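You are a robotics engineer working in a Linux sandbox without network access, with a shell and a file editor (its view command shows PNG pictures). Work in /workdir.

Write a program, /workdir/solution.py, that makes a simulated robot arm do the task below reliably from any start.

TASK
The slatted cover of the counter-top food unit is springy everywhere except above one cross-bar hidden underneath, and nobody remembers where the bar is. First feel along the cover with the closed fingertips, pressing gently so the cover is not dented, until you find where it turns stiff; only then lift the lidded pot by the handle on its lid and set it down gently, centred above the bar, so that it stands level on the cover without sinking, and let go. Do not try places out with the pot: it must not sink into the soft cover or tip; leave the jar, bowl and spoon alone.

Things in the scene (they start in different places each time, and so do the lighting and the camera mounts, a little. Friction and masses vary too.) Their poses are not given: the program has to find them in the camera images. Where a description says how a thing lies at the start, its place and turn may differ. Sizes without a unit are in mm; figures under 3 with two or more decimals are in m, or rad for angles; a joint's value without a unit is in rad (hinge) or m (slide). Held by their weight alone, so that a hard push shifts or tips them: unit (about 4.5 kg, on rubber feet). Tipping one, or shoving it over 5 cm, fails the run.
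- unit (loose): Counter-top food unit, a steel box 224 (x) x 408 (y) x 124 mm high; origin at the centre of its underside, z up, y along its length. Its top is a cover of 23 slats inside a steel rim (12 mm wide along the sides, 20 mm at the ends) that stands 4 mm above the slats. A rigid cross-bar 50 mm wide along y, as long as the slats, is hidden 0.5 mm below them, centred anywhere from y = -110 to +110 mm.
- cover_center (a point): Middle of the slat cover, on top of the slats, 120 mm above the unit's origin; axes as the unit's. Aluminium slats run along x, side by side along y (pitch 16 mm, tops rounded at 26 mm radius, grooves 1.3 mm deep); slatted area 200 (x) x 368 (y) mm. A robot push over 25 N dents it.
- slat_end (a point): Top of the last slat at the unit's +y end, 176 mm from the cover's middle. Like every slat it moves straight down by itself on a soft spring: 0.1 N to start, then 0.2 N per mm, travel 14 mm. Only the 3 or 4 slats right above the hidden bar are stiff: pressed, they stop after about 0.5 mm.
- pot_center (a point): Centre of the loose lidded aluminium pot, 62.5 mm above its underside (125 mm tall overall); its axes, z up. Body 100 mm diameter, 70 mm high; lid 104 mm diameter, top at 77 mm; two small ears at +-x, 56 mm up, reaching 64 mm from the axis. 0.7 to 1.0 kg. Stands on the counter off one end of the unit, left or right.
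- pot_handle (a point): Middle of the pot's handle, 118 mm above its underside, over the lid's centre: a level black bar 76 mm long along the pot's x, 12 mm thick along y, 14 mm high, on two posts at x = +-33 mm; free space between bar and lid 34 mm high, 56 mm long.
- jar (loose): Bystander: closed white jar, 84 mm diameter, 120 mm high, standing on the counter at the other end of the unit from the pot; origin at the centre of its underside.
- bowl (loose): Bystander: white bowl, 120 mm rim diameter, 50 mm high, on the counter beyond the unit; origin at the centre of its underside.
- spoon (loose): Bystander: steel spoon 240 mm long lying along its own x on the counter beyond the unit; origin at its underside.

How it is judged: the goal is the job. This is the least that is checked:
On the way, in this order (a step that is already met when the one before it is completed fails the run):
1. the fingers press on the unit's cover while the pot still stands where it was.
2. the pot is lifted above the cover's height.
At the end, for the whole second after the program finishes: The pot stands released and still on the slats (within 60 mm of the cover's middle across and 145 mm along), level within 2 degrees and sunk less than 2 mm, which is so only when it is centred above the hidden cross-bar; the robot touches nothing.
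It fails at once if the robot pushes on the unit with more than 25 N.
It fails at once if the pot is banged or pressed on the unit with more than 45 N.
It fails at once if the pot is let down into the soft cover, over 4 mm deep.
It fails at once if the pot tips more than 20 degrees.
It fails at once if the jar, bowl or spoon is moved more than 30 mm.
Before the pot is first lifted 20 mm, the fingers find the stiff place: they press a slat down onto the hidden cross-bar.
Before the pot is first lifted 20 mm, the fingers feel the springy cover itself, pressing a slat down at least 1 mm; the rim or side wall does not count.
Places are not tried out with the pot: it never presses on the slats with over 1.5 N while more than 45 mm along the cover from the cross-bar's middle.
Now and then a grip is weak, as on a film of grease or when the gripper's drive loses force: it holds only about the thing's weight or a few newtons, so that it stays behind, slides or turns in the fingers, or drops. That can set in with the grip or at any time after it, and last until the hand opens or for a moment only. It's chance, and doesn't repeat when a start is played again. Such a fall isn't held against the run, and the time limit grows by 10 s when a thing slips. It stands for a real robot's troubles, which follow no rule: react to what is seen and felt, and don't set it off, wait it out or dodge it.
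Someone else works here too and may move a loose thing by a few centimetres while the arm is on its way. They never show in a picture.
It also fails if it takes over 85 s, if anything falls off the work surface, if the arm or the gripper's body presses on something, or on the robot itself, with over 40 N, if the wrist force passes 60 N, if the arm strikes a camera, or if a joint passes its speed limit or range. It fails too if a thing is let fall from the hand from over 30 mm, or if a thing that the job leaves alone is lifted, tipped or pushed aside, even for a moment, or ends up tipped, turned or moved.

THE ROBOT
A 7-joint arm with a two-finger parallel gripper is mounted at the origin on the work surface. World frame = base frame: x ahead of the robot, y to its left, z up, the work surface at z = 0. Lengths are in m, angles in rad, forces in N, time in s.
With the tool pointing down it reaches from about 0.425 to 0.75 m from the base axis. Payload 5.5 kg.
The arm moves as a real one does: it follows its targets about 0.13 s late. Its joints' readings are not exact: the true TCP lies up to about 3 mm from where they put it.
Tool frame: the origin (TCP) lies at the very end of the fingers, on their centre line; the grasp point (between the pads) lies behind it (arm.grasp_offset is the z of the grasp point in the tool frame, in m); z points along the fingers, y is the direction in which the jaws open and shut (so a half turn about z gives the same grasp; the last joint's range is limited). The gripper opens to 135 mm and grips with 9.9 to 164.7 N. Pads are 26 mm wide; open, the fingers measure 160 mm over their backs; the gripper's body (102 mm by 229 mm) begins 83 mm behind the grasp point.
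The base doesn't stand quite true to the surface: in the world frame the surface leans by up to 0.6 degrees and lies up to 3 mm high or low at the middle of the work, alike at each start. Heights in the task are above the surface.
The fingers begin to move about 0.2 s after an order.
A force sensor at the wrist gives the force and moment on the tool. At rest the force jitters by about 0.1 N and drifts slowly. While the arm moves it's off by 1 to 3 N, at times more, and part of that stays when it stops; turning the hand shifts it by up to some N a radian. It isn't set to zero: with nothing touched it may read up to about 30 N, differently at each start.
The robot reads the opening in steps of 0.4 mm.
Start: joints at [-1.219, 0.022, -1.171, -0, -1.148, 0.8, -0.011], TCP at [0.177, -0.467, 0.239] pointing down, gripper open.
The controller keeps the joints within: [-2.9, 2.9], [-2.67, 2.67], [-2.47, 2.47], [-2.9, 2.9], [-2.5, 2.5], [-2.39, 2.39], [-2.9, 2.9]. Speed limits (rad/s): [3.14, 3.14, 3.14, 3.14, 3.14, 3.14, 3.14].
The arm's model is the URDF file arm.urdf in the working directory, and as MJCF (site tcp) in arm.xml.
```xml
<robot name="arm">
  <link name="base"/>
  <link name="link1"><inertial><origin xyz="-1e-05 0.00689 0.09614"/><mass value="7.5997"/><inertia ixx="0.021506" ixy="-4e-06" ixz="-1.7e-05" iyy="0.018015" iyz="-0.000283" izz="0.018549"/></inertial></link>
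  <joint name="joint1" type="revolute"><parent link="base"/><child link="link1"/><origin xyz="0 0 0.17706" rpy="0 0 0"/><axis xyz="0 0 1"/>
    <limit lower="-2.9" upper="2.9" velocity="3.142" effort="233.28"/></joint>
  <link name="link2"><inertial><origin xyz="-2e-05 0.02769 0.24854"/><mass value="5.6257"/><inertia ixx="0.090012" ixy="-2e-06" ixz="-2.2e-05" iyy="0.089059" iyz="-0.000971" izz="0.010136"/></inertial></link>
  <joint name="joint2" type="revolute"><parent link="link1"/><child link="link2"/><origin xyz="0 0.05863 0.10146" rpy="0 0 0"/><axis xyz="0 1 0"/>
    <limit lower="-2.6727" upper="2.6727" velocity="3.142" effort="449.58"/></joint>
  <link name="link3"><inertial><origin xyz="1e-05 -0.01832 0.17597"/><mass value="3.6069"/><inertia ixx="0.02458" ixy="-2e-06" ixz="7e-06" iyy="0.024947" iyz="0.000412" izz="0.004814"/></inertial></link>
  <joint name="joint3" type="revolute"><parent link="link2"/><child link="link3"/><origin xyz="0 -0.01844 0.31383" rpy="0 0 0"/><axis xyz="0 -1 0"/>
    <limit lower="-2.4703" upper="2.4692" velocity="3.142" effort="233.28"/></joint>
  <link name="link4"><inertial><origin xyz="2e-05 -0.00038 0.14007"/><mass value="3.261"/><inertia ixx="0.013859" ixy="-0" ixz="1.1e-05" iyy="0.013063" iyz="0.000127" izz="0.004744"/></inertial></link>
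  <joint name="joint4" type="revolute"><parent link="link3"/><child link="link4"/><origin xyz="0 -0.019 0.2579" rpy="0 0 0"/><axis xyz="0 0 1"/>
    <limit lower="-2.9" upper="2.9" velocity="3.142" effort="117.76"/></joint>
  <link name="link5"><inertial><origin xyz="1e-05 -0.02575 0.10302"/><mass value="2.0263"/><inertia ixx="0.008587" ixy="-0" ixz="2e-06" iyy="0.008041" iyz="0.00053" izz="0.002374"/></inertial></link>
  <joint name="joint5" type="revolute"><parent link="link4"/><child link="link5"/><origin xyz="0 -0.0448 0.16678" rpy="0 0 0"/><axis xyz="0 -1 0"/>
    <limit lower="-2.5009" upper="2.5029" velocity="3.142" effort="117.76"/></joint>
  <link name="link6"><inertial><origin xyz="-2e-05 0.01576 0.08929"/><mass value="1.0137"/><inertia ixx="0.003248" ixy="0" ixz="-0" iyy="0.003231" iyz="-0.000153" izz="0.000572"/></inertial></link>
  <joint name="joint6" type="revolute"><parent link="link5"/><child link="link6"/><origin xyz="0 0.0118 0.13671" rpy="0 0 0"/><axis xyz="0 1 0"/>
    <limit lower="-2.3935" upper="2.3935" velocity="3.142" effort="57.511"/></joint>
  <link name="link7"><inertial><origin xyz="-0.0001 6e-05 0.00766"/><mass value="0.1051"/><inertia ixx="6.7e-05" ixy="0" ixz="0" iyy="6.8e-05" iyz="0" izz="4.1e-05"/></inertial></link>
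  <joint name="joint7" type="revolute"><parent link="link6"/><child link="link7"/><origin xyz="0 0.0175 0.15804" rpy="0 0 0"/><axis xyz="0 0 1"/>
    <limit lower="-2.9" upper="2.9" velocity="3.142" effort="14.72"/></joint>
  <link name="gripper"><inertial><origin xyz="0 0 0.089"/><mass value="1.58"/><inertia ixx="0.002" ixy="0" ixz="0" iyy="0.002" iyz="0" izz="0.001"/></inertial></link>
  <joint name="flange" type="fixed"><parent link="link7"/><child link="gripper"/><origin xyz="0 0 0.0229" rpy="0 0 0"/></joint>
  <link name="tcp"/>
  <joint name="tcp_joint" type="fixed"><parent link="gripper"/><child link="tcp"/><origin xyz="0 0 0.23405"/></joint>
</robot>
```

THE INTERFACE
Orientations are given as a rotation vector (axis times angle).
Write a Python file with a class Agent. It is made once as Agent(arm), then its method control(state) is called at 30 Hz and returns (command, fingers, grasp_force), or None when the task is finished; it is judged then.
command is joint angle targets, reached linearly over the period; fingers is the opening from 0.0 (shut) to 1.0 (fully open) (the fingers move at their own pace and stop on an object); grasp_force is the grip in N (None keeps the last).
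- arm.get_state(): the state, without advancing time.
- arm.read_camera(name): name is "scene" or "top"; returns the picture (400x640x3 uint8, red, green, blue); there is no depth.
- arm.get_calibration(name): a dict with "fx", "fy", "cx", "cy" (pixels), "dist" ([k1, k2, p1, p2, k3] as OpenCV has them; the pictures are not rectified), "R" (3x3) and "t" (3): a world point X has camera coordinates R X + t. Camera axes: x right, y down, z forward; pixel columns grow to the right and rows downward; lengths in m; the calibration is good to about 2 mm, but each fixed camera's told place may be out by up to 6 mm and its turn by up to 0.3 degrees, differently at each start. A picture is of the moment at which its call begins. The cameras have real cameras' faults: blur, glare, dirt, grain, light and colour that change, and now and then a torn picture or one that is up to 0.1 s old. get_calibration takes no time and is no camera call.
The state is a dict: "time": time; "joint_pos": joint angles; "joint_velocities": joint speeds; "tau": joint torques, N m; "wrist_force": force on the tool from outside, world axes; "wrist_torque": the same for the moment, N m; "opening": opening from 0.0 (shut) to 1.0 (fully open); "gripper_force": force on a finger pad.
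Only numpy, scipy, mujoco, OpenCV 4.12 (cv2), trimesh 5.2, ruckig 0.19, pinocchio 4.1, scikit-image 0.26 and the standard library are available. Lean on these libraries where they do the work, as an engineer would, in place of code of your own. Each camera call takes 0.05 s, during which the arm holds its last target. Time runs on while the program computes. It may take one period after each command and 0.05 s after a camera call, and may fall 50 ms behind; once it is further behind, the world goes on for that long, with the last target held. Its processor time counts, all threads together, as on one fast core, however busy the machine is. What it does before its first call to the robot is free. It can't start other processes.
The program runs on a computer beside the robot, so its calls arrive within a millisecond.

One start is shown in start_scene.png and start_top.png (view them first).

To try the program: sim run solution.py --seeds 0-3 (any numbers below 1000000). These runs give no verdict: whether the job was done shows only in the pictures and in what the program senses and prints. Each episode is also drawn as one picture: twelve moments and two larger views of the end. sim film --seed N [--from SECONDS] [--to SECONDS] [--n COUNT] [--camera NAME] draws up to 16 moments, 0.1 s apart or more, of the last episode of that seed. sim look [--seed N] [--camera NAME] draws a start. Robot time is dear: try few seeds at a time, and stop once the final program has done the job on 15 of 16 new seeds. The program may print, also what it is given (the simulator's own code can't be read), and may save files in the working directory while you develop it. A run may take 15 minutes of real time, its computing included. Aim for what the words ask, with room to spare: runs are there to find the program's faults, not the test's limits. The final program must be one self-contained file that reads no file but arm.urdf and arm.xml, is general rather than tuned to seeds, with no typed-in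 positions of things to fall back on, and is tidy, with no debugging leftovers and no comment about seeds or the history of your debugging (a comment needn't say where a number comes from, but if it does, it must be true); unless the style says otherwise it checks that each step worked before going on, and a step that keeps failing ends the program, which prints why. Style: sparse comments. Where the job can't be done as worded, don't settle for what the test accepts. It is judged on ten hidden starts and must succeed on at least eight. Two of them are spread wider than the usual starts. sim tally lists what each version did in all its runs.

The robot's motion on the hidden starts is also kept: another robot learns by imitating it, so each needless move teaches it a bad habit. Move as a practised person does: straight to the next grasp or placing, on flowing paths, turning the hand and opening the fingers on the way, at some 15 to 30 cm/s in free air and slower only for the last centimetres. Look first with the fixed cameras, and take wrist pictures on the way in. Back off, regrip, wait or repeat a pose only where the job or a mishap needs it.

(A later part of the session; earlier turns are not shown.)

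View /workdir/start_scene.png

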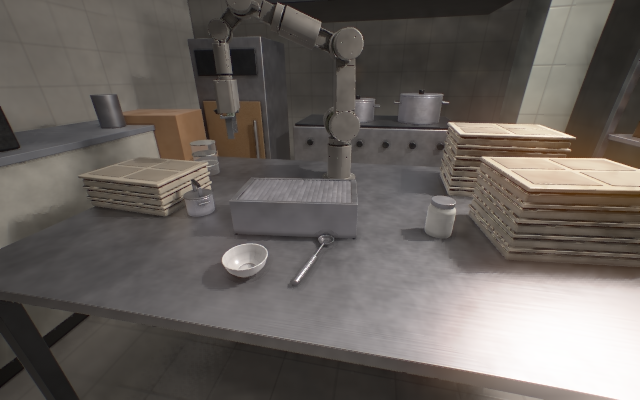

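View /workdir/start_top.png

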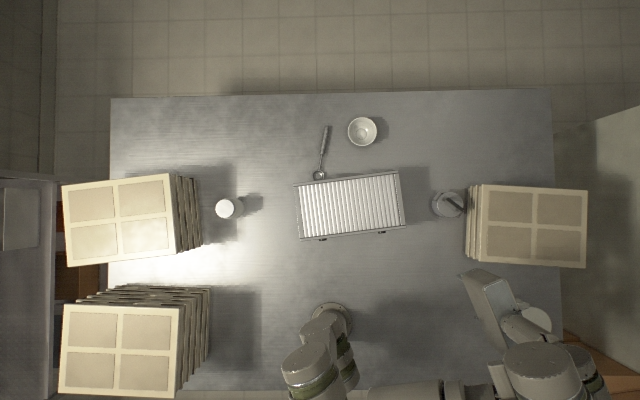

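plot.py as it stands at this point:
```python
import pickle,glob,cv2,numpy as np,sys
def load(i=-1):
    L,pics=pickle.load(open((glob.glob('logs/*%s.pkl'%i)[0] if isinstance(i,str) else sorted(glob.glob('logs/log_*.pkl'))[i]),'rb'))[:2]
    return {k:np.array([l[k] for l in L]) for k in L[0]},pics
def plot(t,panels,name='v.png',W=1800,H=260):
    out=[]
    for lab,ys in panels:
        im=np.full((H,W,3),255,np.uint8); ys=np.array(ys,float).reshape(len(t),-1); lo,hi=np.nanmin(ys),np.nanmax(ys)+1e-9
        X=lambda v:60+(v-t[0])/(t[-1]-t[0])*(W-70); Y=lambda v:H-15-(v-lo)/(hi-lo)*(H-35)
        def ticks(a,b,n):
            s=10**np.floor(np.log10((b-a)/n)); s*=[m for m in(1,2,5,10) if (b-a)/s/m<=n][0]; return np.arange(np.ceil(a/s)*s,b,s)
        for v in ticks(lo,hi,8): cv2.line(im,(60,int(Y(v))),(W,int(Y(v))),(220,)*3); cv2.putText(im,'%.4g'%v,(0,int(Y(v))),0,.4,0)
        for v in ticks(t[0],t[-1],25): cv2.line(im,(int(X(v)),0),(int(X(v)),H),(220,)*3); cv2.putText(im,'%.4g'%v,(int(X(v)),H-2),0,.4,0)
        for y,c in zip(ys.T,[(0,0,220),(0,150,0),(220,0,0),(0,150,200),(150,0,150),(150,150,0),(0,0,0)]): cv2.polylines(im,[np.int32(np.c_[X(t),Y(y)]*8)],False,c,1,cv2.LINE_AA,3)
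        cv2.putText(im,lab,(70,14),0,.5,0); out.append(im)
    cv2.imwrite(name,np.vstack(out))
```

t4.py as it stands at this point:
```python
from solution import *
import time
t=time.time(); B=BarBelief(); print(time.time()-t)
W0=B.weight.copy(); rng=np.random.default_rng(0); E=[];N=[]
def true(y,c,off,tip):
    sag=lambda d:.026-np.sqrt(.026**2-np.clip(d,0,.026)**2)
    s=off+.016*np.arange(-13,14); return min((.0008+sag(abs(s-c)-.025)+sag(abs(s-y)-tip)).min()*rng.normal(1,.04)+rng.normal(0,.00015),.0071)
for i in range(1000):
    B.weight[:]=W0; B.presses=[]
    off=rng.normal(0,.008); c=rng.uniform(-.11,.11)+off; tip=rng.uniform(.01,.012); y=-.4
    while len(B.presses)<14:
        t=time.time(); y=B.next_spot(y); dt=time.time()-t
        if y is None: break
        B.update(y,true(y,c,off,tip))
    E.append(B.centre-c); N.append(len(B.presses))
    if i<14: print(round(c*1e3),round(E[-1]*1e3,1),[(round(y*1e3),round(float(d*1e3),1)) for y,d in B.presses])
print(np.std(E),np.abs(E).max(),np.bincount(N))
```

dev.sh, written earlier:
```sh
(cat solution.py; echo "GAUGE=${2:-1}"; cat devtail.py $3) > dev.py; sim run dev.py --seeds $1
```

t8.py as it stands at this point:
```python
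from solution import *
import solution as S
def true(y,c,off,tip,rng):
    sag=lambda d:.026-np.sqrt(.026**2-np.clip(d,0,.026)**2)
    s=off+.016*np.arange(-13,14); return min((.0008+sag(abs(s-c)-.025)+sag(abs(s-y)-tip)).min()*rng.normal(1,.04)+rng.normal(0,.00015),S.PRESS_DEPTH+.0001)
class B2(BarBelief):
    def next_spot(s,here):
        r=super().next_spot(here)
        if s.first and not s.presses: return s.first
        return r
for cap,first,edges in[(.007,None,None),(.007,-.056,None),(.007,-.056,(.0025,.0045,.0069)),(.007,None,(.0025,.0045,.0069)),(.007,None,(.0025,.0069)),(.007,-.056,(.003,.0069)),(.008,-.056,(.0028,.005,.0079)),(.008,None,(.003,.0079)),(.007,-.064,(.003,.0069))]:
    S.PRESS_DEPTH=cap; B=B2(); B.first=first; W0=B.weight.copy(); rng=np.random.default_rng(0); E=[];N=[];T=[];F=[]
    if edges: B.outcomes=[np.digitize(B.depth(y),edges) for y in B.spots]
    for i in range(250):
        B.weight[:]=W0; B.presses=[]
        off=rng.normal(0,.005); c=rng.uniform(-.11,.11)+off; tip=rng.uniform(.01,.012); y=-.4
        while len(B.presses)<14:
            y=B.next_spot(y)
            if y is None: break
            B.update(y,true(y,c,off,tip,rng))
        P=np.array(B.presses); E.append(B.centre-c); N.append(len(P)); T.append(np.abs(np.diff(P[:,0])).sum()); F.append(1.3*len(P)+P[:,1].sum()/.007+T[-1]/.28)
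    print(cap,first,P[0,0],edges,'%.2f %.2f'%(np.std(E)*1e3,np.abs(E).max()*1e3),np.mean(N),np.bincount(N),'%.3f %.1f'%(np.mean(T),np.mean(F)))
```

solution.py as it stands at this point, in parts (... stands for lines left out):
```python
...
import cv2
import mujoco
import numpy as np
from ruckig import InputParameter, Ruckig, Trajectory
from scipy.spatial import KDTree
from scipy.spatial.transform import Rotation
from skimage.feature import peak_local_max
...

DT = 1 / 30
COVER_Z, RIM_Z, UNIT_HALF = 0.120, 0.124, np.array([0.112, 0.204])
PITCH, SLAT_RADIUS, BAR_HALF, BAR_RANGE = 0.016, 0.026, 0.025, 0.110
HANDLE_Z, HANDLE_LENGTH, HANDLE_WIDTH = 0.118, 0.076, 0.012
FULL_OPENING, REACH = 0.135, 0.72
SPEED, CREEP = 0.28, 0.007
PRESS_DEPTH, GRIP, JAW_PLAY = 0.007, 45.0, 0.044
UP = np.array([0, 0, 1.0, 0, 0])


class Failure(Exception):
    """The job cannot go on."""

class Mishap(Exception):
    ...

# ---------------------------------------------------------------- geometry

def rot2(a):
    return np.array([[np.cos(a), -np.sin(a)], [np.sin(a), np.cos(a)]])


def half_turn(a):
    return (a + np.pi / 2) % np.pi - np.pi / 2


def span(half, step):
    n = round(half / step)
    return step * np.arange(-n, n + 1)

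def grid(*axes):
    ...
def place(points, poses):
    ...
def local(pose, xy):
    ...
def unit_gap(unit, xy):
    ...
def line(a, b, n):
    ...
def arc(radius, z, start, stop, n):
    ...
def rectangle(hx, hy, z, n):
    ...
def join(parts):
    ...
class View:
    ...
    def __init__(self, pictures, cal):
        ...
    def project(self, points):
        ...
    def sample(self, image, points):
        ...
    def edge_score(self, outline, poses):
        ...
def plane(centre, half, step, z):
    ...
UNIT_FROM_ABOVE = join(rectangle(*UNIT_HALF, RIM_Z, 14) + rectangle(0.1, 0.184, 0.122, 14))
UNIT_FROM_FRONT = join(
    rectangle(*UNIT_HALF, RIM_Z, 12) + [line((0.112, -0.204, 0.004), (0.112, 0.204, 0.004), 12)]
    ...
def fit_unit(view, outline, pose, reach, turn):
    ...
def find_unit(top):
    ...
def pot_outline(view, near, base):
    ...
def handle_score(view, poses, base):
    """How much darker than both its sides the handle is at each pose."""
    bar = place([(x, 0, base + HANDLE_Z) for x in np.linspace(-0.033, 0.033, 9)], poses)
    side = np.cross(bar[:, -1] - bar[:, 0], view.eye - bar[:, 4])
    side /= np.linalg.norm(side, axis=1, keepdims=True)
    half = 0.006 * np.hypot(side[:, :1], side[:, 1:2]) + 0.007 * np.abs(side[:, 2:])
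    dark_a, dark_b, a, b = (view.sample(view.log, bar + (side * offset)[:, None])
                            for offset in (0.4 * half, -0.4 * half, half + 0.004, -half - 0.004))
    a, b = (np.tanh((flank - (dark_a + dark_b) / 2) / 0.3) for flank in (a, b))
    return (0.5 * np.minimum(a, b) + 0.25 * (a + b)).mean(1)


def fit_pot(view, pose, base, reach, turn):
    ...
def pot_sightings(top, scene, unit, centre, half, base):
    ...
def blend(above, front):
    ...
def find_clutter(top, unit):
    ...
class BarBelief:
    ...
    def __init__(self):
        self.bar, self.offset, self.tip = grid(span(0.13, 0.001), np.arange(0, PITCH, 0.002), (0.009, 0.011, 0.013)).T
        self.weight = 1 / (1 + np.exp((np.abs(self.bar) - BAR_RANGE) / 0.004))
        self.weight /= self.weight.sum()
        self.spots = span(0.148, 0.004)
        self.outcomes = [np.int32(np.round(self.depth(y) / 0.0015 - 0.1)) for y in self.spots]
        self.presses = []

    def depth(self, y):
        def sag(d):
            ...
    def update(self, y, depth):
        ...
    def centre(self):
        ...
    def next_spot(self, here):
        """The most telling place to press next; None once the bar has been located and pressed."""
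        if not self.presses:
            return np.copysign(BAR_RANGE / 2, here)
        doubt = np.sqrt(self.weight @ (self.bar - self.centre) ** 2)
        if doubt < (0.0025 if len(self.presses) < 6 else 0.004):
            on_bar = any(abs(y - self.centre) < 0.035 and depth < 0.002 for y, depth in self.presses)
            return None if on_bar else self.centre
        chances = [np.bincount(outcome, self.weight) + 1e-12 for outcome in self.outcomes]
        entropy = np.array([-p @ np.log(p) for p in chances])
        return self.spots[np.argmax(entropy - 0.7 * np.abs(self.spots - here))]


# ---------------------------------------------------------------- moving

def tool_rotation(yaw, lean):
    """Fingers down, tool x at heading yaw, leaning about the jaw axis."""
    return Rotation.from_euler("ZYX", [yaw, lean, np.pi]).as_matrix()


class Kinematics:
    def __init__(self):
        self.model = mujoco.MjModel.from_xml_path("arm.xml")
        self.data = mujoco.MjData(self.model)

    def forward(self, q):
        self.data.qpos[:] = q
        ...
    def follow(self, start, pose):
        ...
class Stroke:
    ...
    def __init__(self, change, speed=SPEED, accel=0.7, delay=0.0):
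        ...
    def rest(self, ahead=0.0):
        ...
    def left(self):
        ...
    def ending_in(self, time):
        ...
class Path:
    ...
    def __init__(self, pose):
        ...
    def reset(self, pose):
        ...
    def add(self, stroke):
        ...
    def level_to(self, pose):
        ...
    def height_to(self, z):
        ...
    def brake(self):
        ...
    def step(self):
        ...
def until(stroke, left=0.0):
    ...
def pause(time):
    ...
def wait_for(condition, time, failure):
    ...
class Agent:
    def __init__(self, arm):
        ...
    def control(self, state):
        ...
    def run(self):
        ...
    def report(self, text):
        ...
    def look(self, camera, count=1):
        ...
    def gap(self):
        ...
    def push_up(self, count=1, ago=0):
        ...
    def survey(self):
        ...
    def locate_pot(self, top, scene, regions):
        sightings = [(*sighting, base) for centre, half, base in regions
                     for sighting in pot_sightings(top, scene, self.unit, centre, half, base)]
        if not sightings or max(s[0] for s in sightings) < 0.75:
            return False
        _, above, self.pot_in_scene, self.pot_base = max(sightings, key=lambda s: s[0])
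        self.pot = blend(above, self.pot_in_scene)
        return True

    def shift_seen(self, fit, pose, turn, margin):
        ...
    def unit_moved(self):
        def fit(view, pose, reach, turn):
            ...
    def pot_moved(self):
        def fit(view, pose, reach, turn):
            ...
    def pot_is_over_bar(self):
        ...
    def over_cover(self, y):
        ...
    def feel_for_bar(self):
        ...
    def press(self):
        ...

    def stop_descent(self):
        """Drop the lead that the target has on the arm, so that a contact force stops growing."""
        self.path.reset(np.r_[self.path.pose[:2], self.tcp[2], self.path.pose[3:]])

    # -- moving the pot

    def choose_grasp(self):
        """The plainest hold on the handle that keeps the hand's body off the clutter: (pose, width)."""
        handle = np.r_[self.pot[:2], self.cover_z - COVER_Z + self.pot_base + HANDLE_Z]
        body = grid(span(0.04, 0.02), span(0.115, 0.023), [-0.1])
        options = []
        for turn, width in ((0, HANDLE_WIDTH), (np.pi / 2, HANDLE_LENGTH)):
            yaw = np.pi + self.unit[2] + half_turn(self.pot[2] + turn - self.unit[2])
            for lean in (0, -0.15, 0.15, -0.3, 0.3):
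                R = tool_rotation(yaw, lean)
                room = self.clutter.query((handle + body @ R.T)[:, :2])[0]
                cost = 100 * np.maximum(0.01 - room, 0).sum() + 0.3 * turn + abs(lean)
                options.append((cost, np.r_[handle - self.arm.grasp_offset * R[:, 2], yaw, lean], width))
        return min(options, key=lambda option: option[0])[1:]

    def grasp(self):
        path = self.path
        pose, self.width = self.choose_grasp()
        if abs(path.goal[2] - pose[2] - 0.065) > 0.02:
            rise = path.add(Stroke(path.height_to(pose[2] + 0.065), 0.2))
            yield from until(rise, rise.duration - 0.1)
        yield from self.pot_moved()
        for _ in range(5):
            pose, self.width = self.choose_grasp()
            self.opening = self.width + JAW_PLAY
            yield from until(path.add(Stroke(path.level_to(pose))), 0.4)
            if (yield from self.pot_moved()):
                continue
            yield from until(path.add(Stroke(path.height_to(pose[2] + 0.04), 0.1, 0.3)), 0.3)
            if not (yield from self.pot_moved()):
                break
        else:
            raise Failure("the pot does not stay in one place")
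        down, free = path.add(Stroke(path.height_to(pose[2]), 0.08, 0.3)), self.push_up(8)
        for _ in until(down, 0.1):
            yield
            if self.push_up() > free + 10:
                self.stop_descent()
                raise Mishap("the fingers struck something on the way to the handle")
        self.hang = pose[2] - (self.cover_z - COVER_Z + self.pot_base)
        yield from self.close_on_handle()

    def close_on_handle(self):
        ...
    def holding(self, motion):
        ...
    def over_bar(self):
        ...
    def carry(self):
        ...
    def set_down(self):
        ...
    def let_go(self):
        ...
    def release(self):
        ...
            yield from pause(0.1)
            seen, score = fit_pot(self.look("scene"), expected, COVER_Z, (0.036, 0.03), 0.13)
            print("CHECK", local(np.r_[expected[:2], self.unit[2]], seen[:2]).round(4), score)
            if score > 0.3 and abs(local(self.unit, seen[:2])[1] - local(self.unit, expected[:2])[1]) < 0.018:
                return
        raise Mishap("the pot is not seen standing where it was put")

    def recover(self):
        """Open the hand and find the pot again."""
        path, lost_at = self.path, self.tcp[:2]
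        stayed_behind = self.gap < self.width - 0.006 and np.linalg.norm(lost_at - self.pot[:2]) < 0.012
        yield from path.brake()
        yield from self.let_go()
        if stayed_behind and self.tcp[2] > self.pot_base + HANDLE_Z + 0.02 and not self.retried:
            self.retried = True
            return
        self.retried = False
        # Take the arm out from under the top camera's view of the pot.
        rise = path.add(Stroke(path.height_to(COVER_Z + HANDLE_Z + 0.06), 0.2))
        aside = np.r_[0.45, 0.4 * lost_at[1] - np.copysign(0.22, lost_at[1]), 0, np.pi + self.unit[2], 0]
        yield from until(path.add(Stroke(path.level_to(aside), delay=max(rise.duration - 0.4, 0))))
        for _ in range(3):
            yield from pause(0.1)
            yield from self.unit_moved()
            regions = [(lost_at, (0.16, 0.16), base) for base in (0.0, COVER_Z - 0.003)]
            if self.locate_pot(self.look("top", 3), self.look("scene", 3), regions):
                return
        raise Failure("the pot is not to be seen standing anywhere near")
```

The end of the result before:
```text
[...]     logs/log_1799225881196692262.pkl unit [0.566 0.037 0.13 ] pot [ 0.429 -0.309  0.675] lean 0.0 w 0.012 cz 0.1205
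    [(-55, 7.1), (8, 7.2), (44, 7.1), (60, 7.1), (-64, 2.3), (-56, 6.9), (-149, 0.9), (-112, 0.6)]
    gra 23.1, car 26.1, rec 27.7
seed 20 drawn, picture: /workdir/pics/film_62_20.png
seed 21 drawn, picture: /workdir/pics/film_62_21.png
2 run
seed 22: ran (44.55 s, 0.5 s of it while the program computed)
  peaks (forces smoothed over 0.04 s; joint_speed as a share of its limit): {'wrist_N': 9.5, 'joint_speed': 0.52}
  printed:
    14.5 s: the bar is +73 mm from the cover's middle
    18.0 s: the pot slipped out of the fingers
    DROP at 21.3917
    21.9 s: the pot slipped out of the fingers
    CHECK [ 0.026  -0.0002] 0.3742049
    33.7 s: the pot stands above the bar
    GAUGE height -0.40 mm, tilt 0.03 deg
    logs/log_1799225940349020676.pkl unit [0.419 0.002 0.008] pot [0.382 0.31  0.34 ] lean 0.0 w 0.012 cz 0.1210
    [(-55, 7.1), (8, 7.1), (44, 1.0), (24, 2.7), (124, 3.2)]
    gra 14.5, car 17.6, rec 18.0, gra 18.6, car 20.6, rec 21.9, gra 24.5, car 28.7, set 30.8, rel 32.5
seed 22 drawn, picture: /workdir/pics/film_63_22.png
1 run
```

```bash
cd /workdir; python - <<'E'
from plot import *
ims=[]
for f,t0 in(('126443',21),('692262',28.5),('020676',23)):
    L,pics=load(f)
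    r=[]
    for n,c in(('top',(110,290,210,510)),('scene',(110,290,150,450))):
        p=[p for p in pics if p[1]==n and p[0]>t0][2]
        r.append(cv2.resize(cv2.normalize(p[2][c[0]:c[1],c[2]:c[3],::-1],None,0,255,32),None,fx=3,fy=3,interpolation=cv2.INTER_CUBIC))
    ims.append(np.hstack(r))
cv2.imwrite('v.png',np.vstack(ims))
E
sim film --seed 21 --from 27.2 --to 28.7 --n 16 --camera scene
```

View /workdir/v.png

```text
picture: /workdir/pics/part_2_21.png
```

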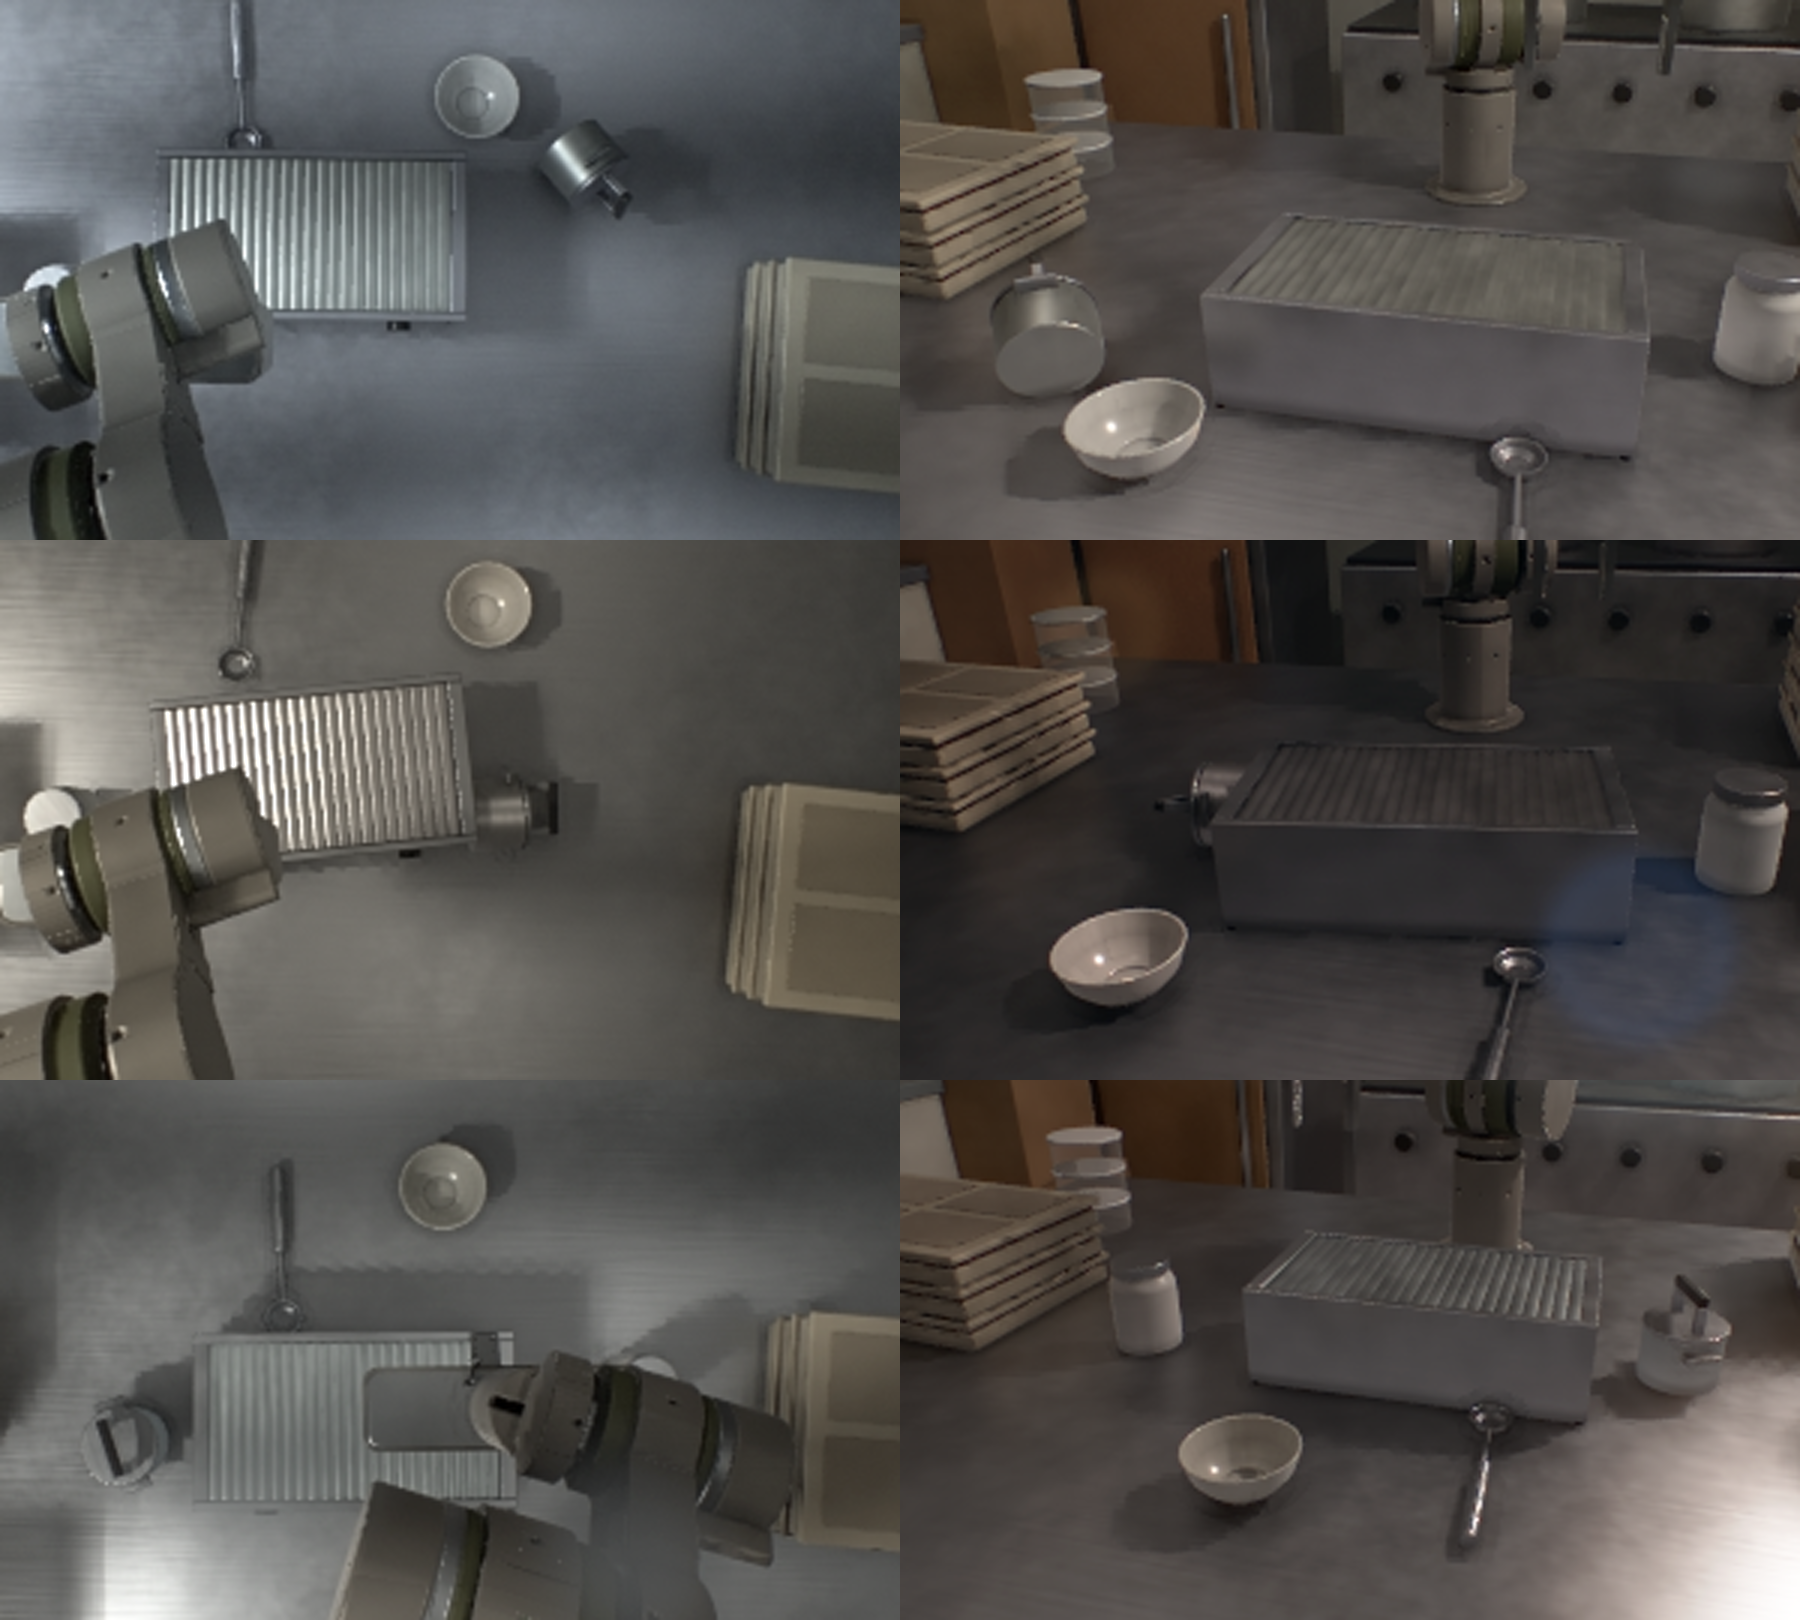

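```bash
cd /workdir; python - <<'E'
s=open('t8.py').read()
s=s.replace("        return r\n","""        if s.greedy and all(d>=S.PRESS_DEPTH for _,d in s.presses):
            return s.spots[np.argmax([s.weight@(o<o.max()) for o in s.outcomes]-s.greedy*np.abs(s.spots-here))]
        return r
""").replace("for cap,first,edges in[","for cap,first,edges,g in[(.007,-.055,None,0),(.007,-.06,None,0),(.007,-.06,None,.3),(.007,-.06,None,1),(.007,-.064,None,.5),(.008,-.06,None,.5),(.008,-.06,None,0),(.007,-.072,None,1)]: #").replace("B.first=first;","B.first=first; B.greedy=g;").replace("print(cap,","print(g,cap,").replace("range(250)","range(400)")
open('t8.py','w').write(s)
E
python t8.py
(cat drop.py; echo "TRIG=lambda s,a: abs(local(s.unit,a)[1]-s.belief.centre)<(.1 if s.belief.centre<-.09 else .025)") > d1.py; sh dev.sh 1,10 1 d1.py
```

```text
0 0.007 -0.055 -0.055 None 0.88 3.12 4.91 [  0   0   0  16 108 200  48  28] 0.199 9.7
0 0.007 -0.06 -0.06 None 0.91 3.12 4.895 [  0   0   0  15 114 195  50  26] 0.203 9.7
0.3 0.007 -0.06 -0.06 None 0.84 2.90 4.915 [  0   0   0  11 104 206  66  13] 0.224 9.7
1 0.007 -0.06 -0.06 None 0.83 2.90 4.945 [  0   0   0  12  98 203  74  13] 0.225 9.8
0.5 0.007 -0.064 -0.064 None 0.91 3.85 4.9675 [  0   0   0  10 103 191  82  14] 0.232 9.9
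0.5 0.008 -0.06 -0.06 None 1.01 3.38 4.665 [  0   0   0  22 140 190  46   2] 0.214 9.4
0 0.008 -0.06 -0.06 None 1.00 3.17 4.65 [  0   0   0  22 155 173  42   7   1] 0.191 9.4
1 0.007 -0.072 -0.072 None 0.93 3.40 4.995 [  0   0   0  14  89 200  80  16   1] 0.242 10.0
seed 1: ran (41.14 s, 0.66 s of it while the program computed)
  peaks (forces smoothed over 0.04 s; joint_speed as a share of its limit): {'wrist_N': 11.11, 'joint_speed': 0.32}
  printed:
    14.9 s: the bar is +22 mm from the cover's middle
    DROP at 19.6667
    20.2 s: the pot slipped out of the fingers
    CHECK [0.0011 0.005 ] 0.7127602
    30.3 s: the pot stands above the bar
    GAUGE height -0.57 mm, tilt 0.02 deg
    logs/log_1799226101136554778.pkl unit [0.434 0.056 0.016] pot [0.427 0.123 0.235] lean 0.0 w 0.012 cz 0.1212
    [(-55, 7.1), (8, 0.6), (-24, 2.1), (-36, 7.1), (76, 4.6)]
    gra 14.9, car 18.1, rec 20.2, gra 22.4, car 26.2, set 27.5, rel 29.1
seed 10: ran (41.11 s, 0.56 s of it while the program computed)
  peaks (forces smoothed over 0.04 s; joint_speed as a share of its limit): {'wrist_N': 11.11, 'joint_speed': 0.51}
  printed:
    11.9 s: the bar is -106 mm from the cover's middle
    DROP at 18.5583
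    19.1 s: the pot slipped out of the fingers
    CHECK [-0.0036  0.0053] 0.4469462
    30.1 s: the pot stands above the bar
    GAUGE height -0.62 mm, tilt 0.10 deg
    logs/log_1799226099166410722.pkl unit [ 0.644 -0.026  0.083] pot [ 0.608 -0.013 -1.145] lean 0.0 w 0.012 cz 0.1201
    [(-55, 3.3), (-64, 2.9), (-48, 5.8), (-105, 0.9)]
    gra 11.9, car 16.3, rec 19.1, gra 22.1, car 25.7, set 27.7, rel 28.9
seed 1 drawn, picture: /workdir/pics/film_65_1.png
seed 10 drawn, picture: /workdir/pics/film_65_10.png
2 run
```

```bash
cd /workdir; python - <<'E'
exec(open('ed.py').read())
rep("JAW_PLAY = 0.007,","JAW_PLAY = 0.008,")
rep("np.copysign(BAR_RANGE / 2, here)","np.copysign(0.55 * BAR_RANGE, here)")
rep("np.round(self.depth(y) / 0.0015 - 0.1)","np.round(self.depth(y) / 0.0015)")
rep('''def half_turn(a):
    return (a + np.pi / 2) % np.pi - np.pi / 2
''','''def wrap(a):
    return (a + np.pi) % (2 * np.pi) - np.pi
''')
rep('''class Kinematics:''','''def overreach(xy, yaw, lean):
    """How far the last pitch joint would lie beyond an easy stretch from the shoulder, at carrying height."""
    wrist = np.r_[xy, RIM_Z + HANDLE_Z + 0.015] - 0.415 * tool_rotation(yaw, lean)[:, 2]
    return max(np.linalg.norm(wrist - (0, 0, 0.279)) - 0.85, 0)


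class Kinematics:''')
between("    def choose_grasp","    def grasp(",'''    def choose_grasp(self):
        """The plainest hold on the handle that is in reach and keeps the hand's body off the clutter: (pose, width)."""
        handle = np.r_[self.pot[:2], self.cover_z - COVER_Z + self.pot_base + HANDLE_Z]
        body = grid(span(0.04, 0.02), span(0.115, 0.023), [-0.1])
        target = self.over_cover(self.belief.centre)
        options = []
        for quarters in range(4):
            by_ends, turn = quarters % 2, wrap(self.pot[2] + quarters * np.pi / 2 - target[3])
            yaw = target[3] + turn
            last_joint = np.arctan2(handle[1], handle[0]) + np.pi - yaw
            if abs(last_joint) > 2.6:
                continue
            for lean in (0, -0.15, 0.15, -0.3, 0.3):
                R = tool_rotation(yaw, lean)
                crowding = np.maximum(0.01 - self.clutter.query((handle + body @ R.T)[:, :2])[0], 0).sum()
                stretch = overreach(handle[:2], yaw, lean) + overreach(target[:2], target[3], lean)
                cost = 100 * crowding + 300 * stretch + 0.5 * by_ends + abs(lean) + 0.1 * abs(turn)
                pose = np.r_[handle - self.arm.grasp_offset * R[:, 2], yaw, lean]
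                options.append((cost, pose, HANDLE_LENGTH if by_ends else HANDLE_WIDTH))
        return min(options, key=lambda option: option[0])[1:]

''')
save()
E
sed -i 's/,.0071)/,.0081)/' t4.py; python t4.py | tail -1; python t5.py | awk '{print}' | grep -o '^[0-9]* \|w 0.*lean [-0-9.]*' | paste - - | grep -v 'w 0.012 lean 0.0'
cat > t9.py <<'E'
from solution import *
import pickle,glob
for f in sorted(glob.glob('logs/*.pkl')):
    r=pickle.load(open(f,'rb'))
    if len(r)<5: continue
    L,pics,cal,v,c=r; rel=[l['time'] for l in L if l['tag']=='release']
    if not rel: continue
    u=v['unit']; e=np.r_[u[:2]+rot2(u[2])@(0,c)+(v['pot_in_scene']-v['pot'])[:2],u[2]+(v['width']>.05)*np.pi/2]
    sc=[p for p in pics if p[1]=='scene']; after=[p for p in sc if p[0]>rel[0]][0]
    o=[]
    for p in(after,sc[0]):
        V=View([p[2]],cal['scene']); s,q=fit_pot(V,e,COVER_Z,(.036,.03),.13); o+=[((s-e)[:2]*1e3).round(),round(float(q),2),round(float(V.edge_score(pot_outline(V,s,.12),np.array([[*s[:2],0]]))[0]),2)]
    print(f[-10:],v['width'],*o)
E
python t9.py
```

```text
0.0009928928673950447 0.003710691193061208 [  0   0   0  44 418 321 177  37   3]
9 	w 0.076 lean 0.15
12 	w 0.076 lean 0.0
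18 	w 0.076 lean 0.0
20 	w 0.012 lean -0.15
26 	w 0.076 lean 0.0
27 	w 0.076 lean 0.0
31 	w 0.012 lean -0.15
32 	w 0.076 lean -0.3
33 	w 0.076 lean 0.3
39 	w 0.012 lean -0.15
46 	w 0.076 lean 0.0
48 	w 0.076 lean 0.0
125778.pkl 0.012 [-5. -1.] 0.44 0.37 [25. 31.] 0.15 0.11
028558.pkl 0.012 [-3. -1.] 0.59 0.46 [38. 26.] 0.29 0.1
020905.pkl 0.012 [ 3. -2.] 0.66 0.36 [39. 26.] 0.05 0.04
035537.pkl 0.012 [ 6. -4.] 0.58 0.35 [ 39. -21.] 0.21 0.1
455391.pkl 0.076 [3. 3.] 0.85 0.39 [24. 27.] 0.11 0.1
281037.pkl 0.076 [-7. -7.] 0.78 0.33 [39. -6.] -0.0 0.06
045273.pkl 0.076 [-3.  0.] 0.81 0.34 [19. 20.] 0.14 0.11
020676.pkl 0.012 [26.  0.] 0.37 0.06 [38. -2.] 0.05 0.03
410722.pkl 0.012 [-4.  5.] 0.45 0.37 [ 21. -33.] 0.12 0.11
554778.pkl 0.012 [1. 5.] 0.71 0.37 [39. 32.] 0.07 0.05
```

```bash
cd /workdir; cat >> t9.py <<'E'
    o=[]
    for p in(after,sc[0]):
        V=View([p[2]],cal['scene']); G=np.r_[e[:2],0]+grid(span(.03,.002),span(.014,.001),[0]); q=V.edge_score(pot_outline(V,e,.12),G); o+=[((G[q.argmax()]-e)[:2]*1e3).round(),round(float(q.max()),2)]
    print('      edge only',*o)
E
python t9.py | grep edge; python - <<'E'
from plot import *
L,pics=load('020676'); p=[p for p in pics if p[1]=='scene' and p[0]>33][0]
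cv2.imwrite('v.png',cv2.resize(p[2][90:220,280:420,::-1],None,fx=6,fy=6,interpolation=cv2.INTER_CUBIC))
E
```

View /workdir/v.png

```text
      edge only [-4.  0.] 0.37 [16. 11.] 0.07
      edge only [-6.  1.] 0.5 [30.  1.] 0.07
      edge only [ 0. -2.] 0.36 [-30.  10.] -0.01
      edge only [ 0. -2.] 0.41 [-30.  12.] 0.1
      edge only [2. 3.] 0.4 [26. 14.] 0.1
      edge only [-8. -7.] 0.33 [ 30. -12.] -0.02
      edge only [-4.  0.] 0.34 [22.  9.] 0.06
      edge only [-10.  -2.] 0.31 [30.  7.] 0.03
      edge only [-6.  5.] 0.37 [12.  9.] 0.07
      edge only [0. 5.] 0.36 [-30.  -7.] -0.02
```

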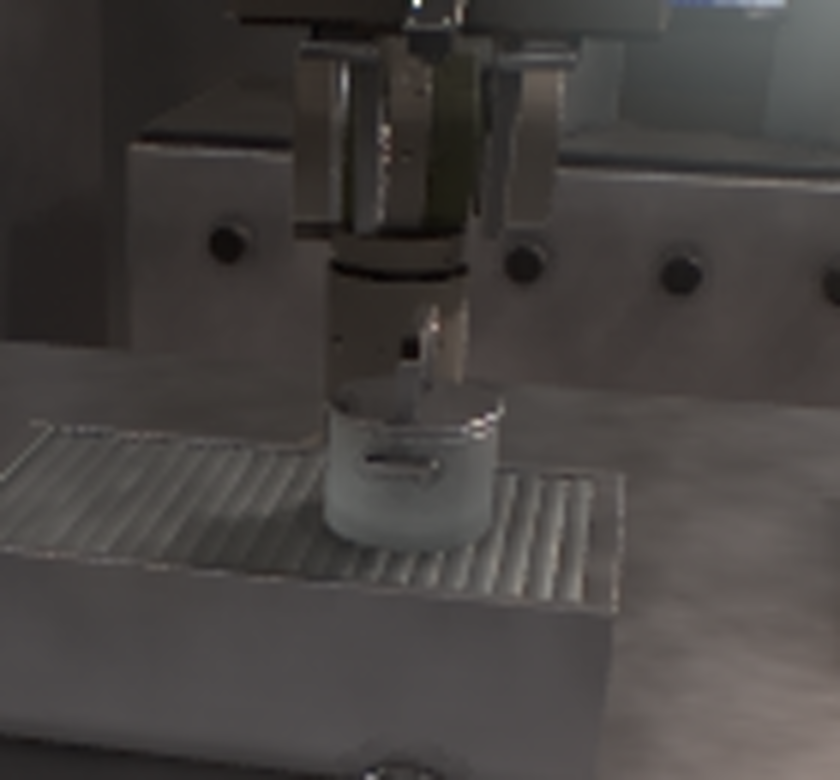

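```bash
cd /workdir; python - <<'E'
exec(open('ed.py').read())
rep('''    """How much darker than both its sides the handle is at each pose."""''','''    """How much darker than both its sides the handle is at each pose; it counts for less when seen end-on."""''')
rep("""    side = np.cross(bar[:, -1] - bar[:, 0], view.eye - bar[:, 4])
    side /= np.linalg.norm(side, axis=1, keepdims=True)
""","""    sight = view.eye - bar[:, 4]
    side = np.cross((bar[:, -1] - bar[:, 0]) / 0.066, sight / np.linalg.norm(sight, axis=1, keepdims=True))
    broadside = np.linalg.norm(side, axis=1)
    side /= broadside[:, None]
""")
rep("    return (0.5 * np.minimum(a, b)","    return broadside * (0.5 * np.minimum(a, b)")
between("        target = self.over_cover(self.belief.centre)\n        expected","    def recover",'''        expected = self.over_cover(self.belief.centre)[:2] + (self.pot_in_scene - self.pot)[:2]
        spots = np.r_[expected, 0] + grid(span(0.03, 0.002), span(0.014, 0.001), [0])
        for _ in range(3):
            yield from pause(0.1)
            scene = self.look("scene")
            if scene.edge_score(pot_outline(scene, expected, COVER_Z), spots).max() > 0.16:
                return
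        raise Mishap("the pot is not seen standing where it was put")

''')
save()
E
python t5.py | sed 's/ \[.*sc/ sc/; s/w 0.*lean [-0-9.]*//; s/ t 0.*//' | paste - - ; sh dev.sh 30-33 0
```

```text
0 sc 1.20 rank 0 next 0.60  False False [0 0 0] [2 1 5]	1 sc 1.18 rank 0 next 0.56  False False [0 1 0] [1 1 1]
2 sc 1.45 rank 0 next 0.57  False False [2 2 1] [1 1 1]	3 sc 1.46 rank 1 next 0.79  False False [1 0 0] [1 2 2]
4 sc 1.64 rank 0 next 0.78  False False [2 1 0] [1 1 1]	5 sc 1.29 rank 1 next 0.83  False False [1 1 0] [1 0 2]
6 sc 0.96 rank 0 next 0.60  False False [24  2  2] [4 1 7]	7 sc 1.33 rank 0 next 0.88  False False [0 1 0] [1 1 3]
8 sc 1.71 rank 0 next 0.71  False False [15  9  2] [1 1 1]	9 sc 1.42 rank 0 next 0.80  False False [0 0 0] [1 0 1]
10 sc 1.43 rank 0 next 0.61  False False [0 1 0] [0 1 1]	11 sc 1.45 rank 0 next 0.77  False False [0 0 0] [1 0 1]
12 sc 1.39 rank 0 next 0.71  False False [10  2  1] [7 3 6]	13 sc 1.45 rank 0 next 0.56  False False [0 1 0] [1 0 1]
14 sc 1.38 rank 0 next 0.60  False False [18 10  0] [2 1 2]	15 sc 1.41 rank 0 next 0.70  False False [0 1 1] [2 1 4]
16 sc 1.25 rank 0 next 0.61  False False [1 1 0] [0 0 1]	17 sc 1.57 rank 0 next 0.62  False False [1 0 0] [2 1 1]
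18 sc 1.26 rank 0 next 0.59  False False [ 6 32  2] [0 0 1]	19 sc 1.41 rank 0 next 0.85  False False [0 1 0] [2 1 1]
20 sc 1.43 rank 0 next 0.72  False False [8 5 2] [2 1 1]	21 sc 1.50 rank 0 next 0.86  False False [1 0 0] [1 1 6]
22 sc 1.44 rank 0 next 0.60  False False [18  9  1] [1 0 1]	23 sc 1.52 rank 0 next 0.99  False False [19  1  2] [1 0 1]
24 sc 1.30 rank 0 next 0.51  False False [5 1 0] [1 1 2]	25 sc 1.41 rank 0 next 0.68  False False [1 1 1] [0 0 1]
26 sc 1.54 rank 0 next 0.52  False False [2 1 0] [1 1 1]	27 sc 1.26 rank 0 next 0.65  False False [22  1  0] [2 1 2]
28 sc 1.45 rank 0 next 0.57  False False [1 1 0] [3 1 5]	29 sc 1.37 rank 0 next 0.61  False False [1 1 0] [1 1 5]
30 sc 1.48 rank 0 next 0.58  False False [1 1 0] [0 0 1]	31 sc 1.11 rank 0 next 0.54  False False [1 1 0] [1 1 3]
32 sc 1.45 rank 0 next 0.64  False False [1 1 0] [5 1 3]	33 sc 1.16 rank 0 next 0.60  False False [17 10  1] [1 1 7]
34 sc 1.64 rank 0 next 0.58  False False [2 1 1] [1 1 1]	35 sc 0.98 rank 0 next 0.75  False False [16  1  1] [ 1  1 22]
36 sc 1.27 rank 0 next 0.75  False False [5 1 1] [1 1 1]	37 sc 1.15 rank 0 next 0.59  False False [1 1 0] [ 2  1 10]
38 sc 1.18 rank 0 next 0.63  False False [1 0 0] [ 1  0 10]	39 sc 1.27 rank 0 next 0.91  False False [1 1 0] [ 0  1 16]
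40 sc 1.46 rank 0 next 0.78  False False [0 1 0] [1 1 1]	41 sc 1.48 rank 0 next 0.64  False False [2 0 0] [1 1 1]
42 sc 1.08 rank 0 next 0.60  False False [20  7  2] [1 1 1]	43 sc 0.96 rank 0 next 0.63  False False [10  2  1] [1 0 1]
44 sc 1.23 rank 0 next 0.62  False False [2 0 0] [1 1 2]	45 sc 1.45 rank 0 next 0.72  False False [0 1 0] [0 0 1]
46 sc 1.44 rank 0 next 0.79  False False [1 1 0] [1 1 1]	47 sc 1.29 rank 0 next 0.64  False False [15  1  0] [1 1 2]
48 sc 1.46 rank 0 next 0.72  False False [2 1 0] [1 0 1]	49 sc 1.36 rank 0 next 0.93  False False [19  2  1] [1 1 1]
seed 30: ran (27.31 s, 0.46 s of it while the program computed)
  peaks (forces smoothed over 0.04 s; joint_speed as a share of its limit): {'wrist_N': 9.4, 'joint_speed': 0.21}
  printed:
    16.9 s: the bar is +75 mm from the cover's middle
    25.9 s: the pot stands above the bar
    logs/log_1799226294290749719.pkl unit [ 0.466 -0.046  0.028] pot [ 0.501 -0.394 -1.145] lean 0.0 w 0.012 cz 0.1208
    [(-60, 8.0), (0, 8.2), (32, 2.0), (20, 4.4), (124, 2.3), (75, 0.7)]
    gra 16.9, car 20.5, set 23.1, rel 24.6
seed 31: ran (23.5 s, 0.38 s of it while the program computed)
  peaks (forces smoothed over 0.04 s; joint_speed as a share of its limit): {'wrist_N': 10.97, 'joint_speed': 0.28}; upsets: ['pot was moved 18 mm at 14.1 s']
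  printed:
    12.9 s: the bar is -40 mm from the cover's middle
    14.6 s: the pot has moved by [ 4. 17.] mm
    22.1 s: the pot stands above the bar
    logs/log_1799226291424489078.pkl unit [0.564 0.001 0.113] pot [ 0.596  0.41  -0.47 ] lean 0.0 w 0.012 cz 0.1207
    [(-60, 0.8), (-112, 8.1), (-88, 3.7), (12, 4.9)]
    gra 12.9, car 16.6, set 19.2, rel 20.8
seed 32: ran (30.09 s, 0.34 s of it while the program computed)
  peaks (forces smoothed over 0.04 s; joint_speed as a share of its limit): {'wrist_N': 11.59, 'joint_speed': 0.29}
  printed:
    18.6 s: the bar is +97 mm from the cover's middle
    28.6 s: the pot stands above the bar
    logs/log_1799226297546502461.pkl unit [ 0.417  0.115 -0.038] pot [ 0.462 -0.404  0.52 ] lean 0.0 w 0.012 cz 0.1216
    [(-60, 8.0), (0, 8.2), (32, 8.2), (48, 4.8), (148, 5.4), (97, 0.8)]
    gra 18.6, car 22.9, set 26.0, rel 27.4
seed 33: ran (20.58 s, 0.43 s of it while the program computed)
  peaks (forces smoothed over 0.04 s; joint_speed as a share of its limit): {'wrist_N': 9.59, 'joint_speed': 0.2}; upsets: ['pot was moved 18 mm at 11.7 s']
  printed:
    11.0 s: the bar is -56 mm from the cover's middle
    12.0 s: the pot has moved by [18.  1.] mm
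    19.1 s: the pot stands above the bar
    logs/log_1799226288321258164.pkl unit [ 0.503 -0.096  0.098] pot [ 0.565 -0.398 -0.23 ] lean 0.0 w 0.012 cz 0.1206
    [(-60, 0.6), (-112, 7.5), (-91, 1.0), (-104, 2.8)]
    gra 11.0, car 14.1, set 16.3, rel 17.9
seed 30 drawn, picture: /workdir/pics/film_69_30.png
seed 31 drawn, picture: /workdir/pics/film_69_31.png
seed 32 drawn, picture: /workdir/pics/film_69_32.png
seed 33 drawn, picture: /workdir/pics/film_69_33.png
4 run
```

```bash
cd /workdir; python - <<'E'
from solution import *
import pickle,glob
scan=[(-104.2,9.16),(-96.7,8.27),(-89.7,3.99),(-82.7,1.74),(-75.6,1.48),(-68.7,1.47),(-61.7,.83),(-54.7,.85),(-47.8,.68),(-40.6,.67),(-33.8,.86),(-27.3,.79),(-20.3,1.05),(-12.9,.78),(-5.8,.88),(1.2,2.25),(8.2,2.27),(15.2,3.9),(22.2,6.84),(29.9,9.05)]
for name,sel in(('all',scan),('left',scan[1:5]),('right',scan[-5:])):
    B=BarBelief()
    for y,d in sel: B.update(y/1e3,d/1e3)
    print(name,round(B.centre*1e3,1),B.weight@B.tip)
for f in sorted(glob.glob('logs/*.pkl')):
    r=pickle.load(open(f,'rb'))
    if len(r)<5: continue
    L,pics,cal,v,c=r
    if any(l['tag']=='recover' for l in L): continue
    top=View([p[2] for p in pics[:3]],cal['top']); p,q=fit_pot(top,v['pot'],0,(.045,.045),.65)
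    i=[k for k,l in enumerate(L) if l['tag']=='grasp']; T=np.array([l['wrist_torque'][2] for l in L])[i[-12:]]
    one=sum(0.3<L[k]['gripper_force']<25 for k in i[-12:])
    print(f[-10:],((v['pot']-p)*[1e3,1e3,57]).round(),'one-sided steps',one,'Tz',np.ptp(T).round(2))
E
```

```text
all -37.2 0.010911770878535627
left -37.4 0.011000000007944632
right -37.7 0.01099999998974754
125778.pkl [-1. -5.  0.] one-sided steps 0 Tz 0.36
028558.pkl [16. -8.  0.] one-sided steps 0 Tz 0.19
020905.pkl [ 1. -5.  0.] one-sided steps 1 Tz 0.26
035537.pkl [-21.  19.  -1.] one-sided steps 0 Tz 0.41
455391.pkl [ 1. -4.  0.] one-sided steps 0 Tz 0.36
281037.pkl [-3.  7.  0.] one-sided steps 3 Tz 0.78
045273.pkl [0. 2. 0.] one-sided steps 1 Tz 0.29
258164.pkl [18. -1.  5.] one-sided steps 1 Tz 0.26
489078.pkl [ 2. 16.  0.] one-sided steps 1 Tz 0.15
749719.pkl [0. 2. 0.] one-sided steps 1 Tz 0.1
502461.pkl [-2. -6.  0.] one-sided steps 1 Tz 0.36
```

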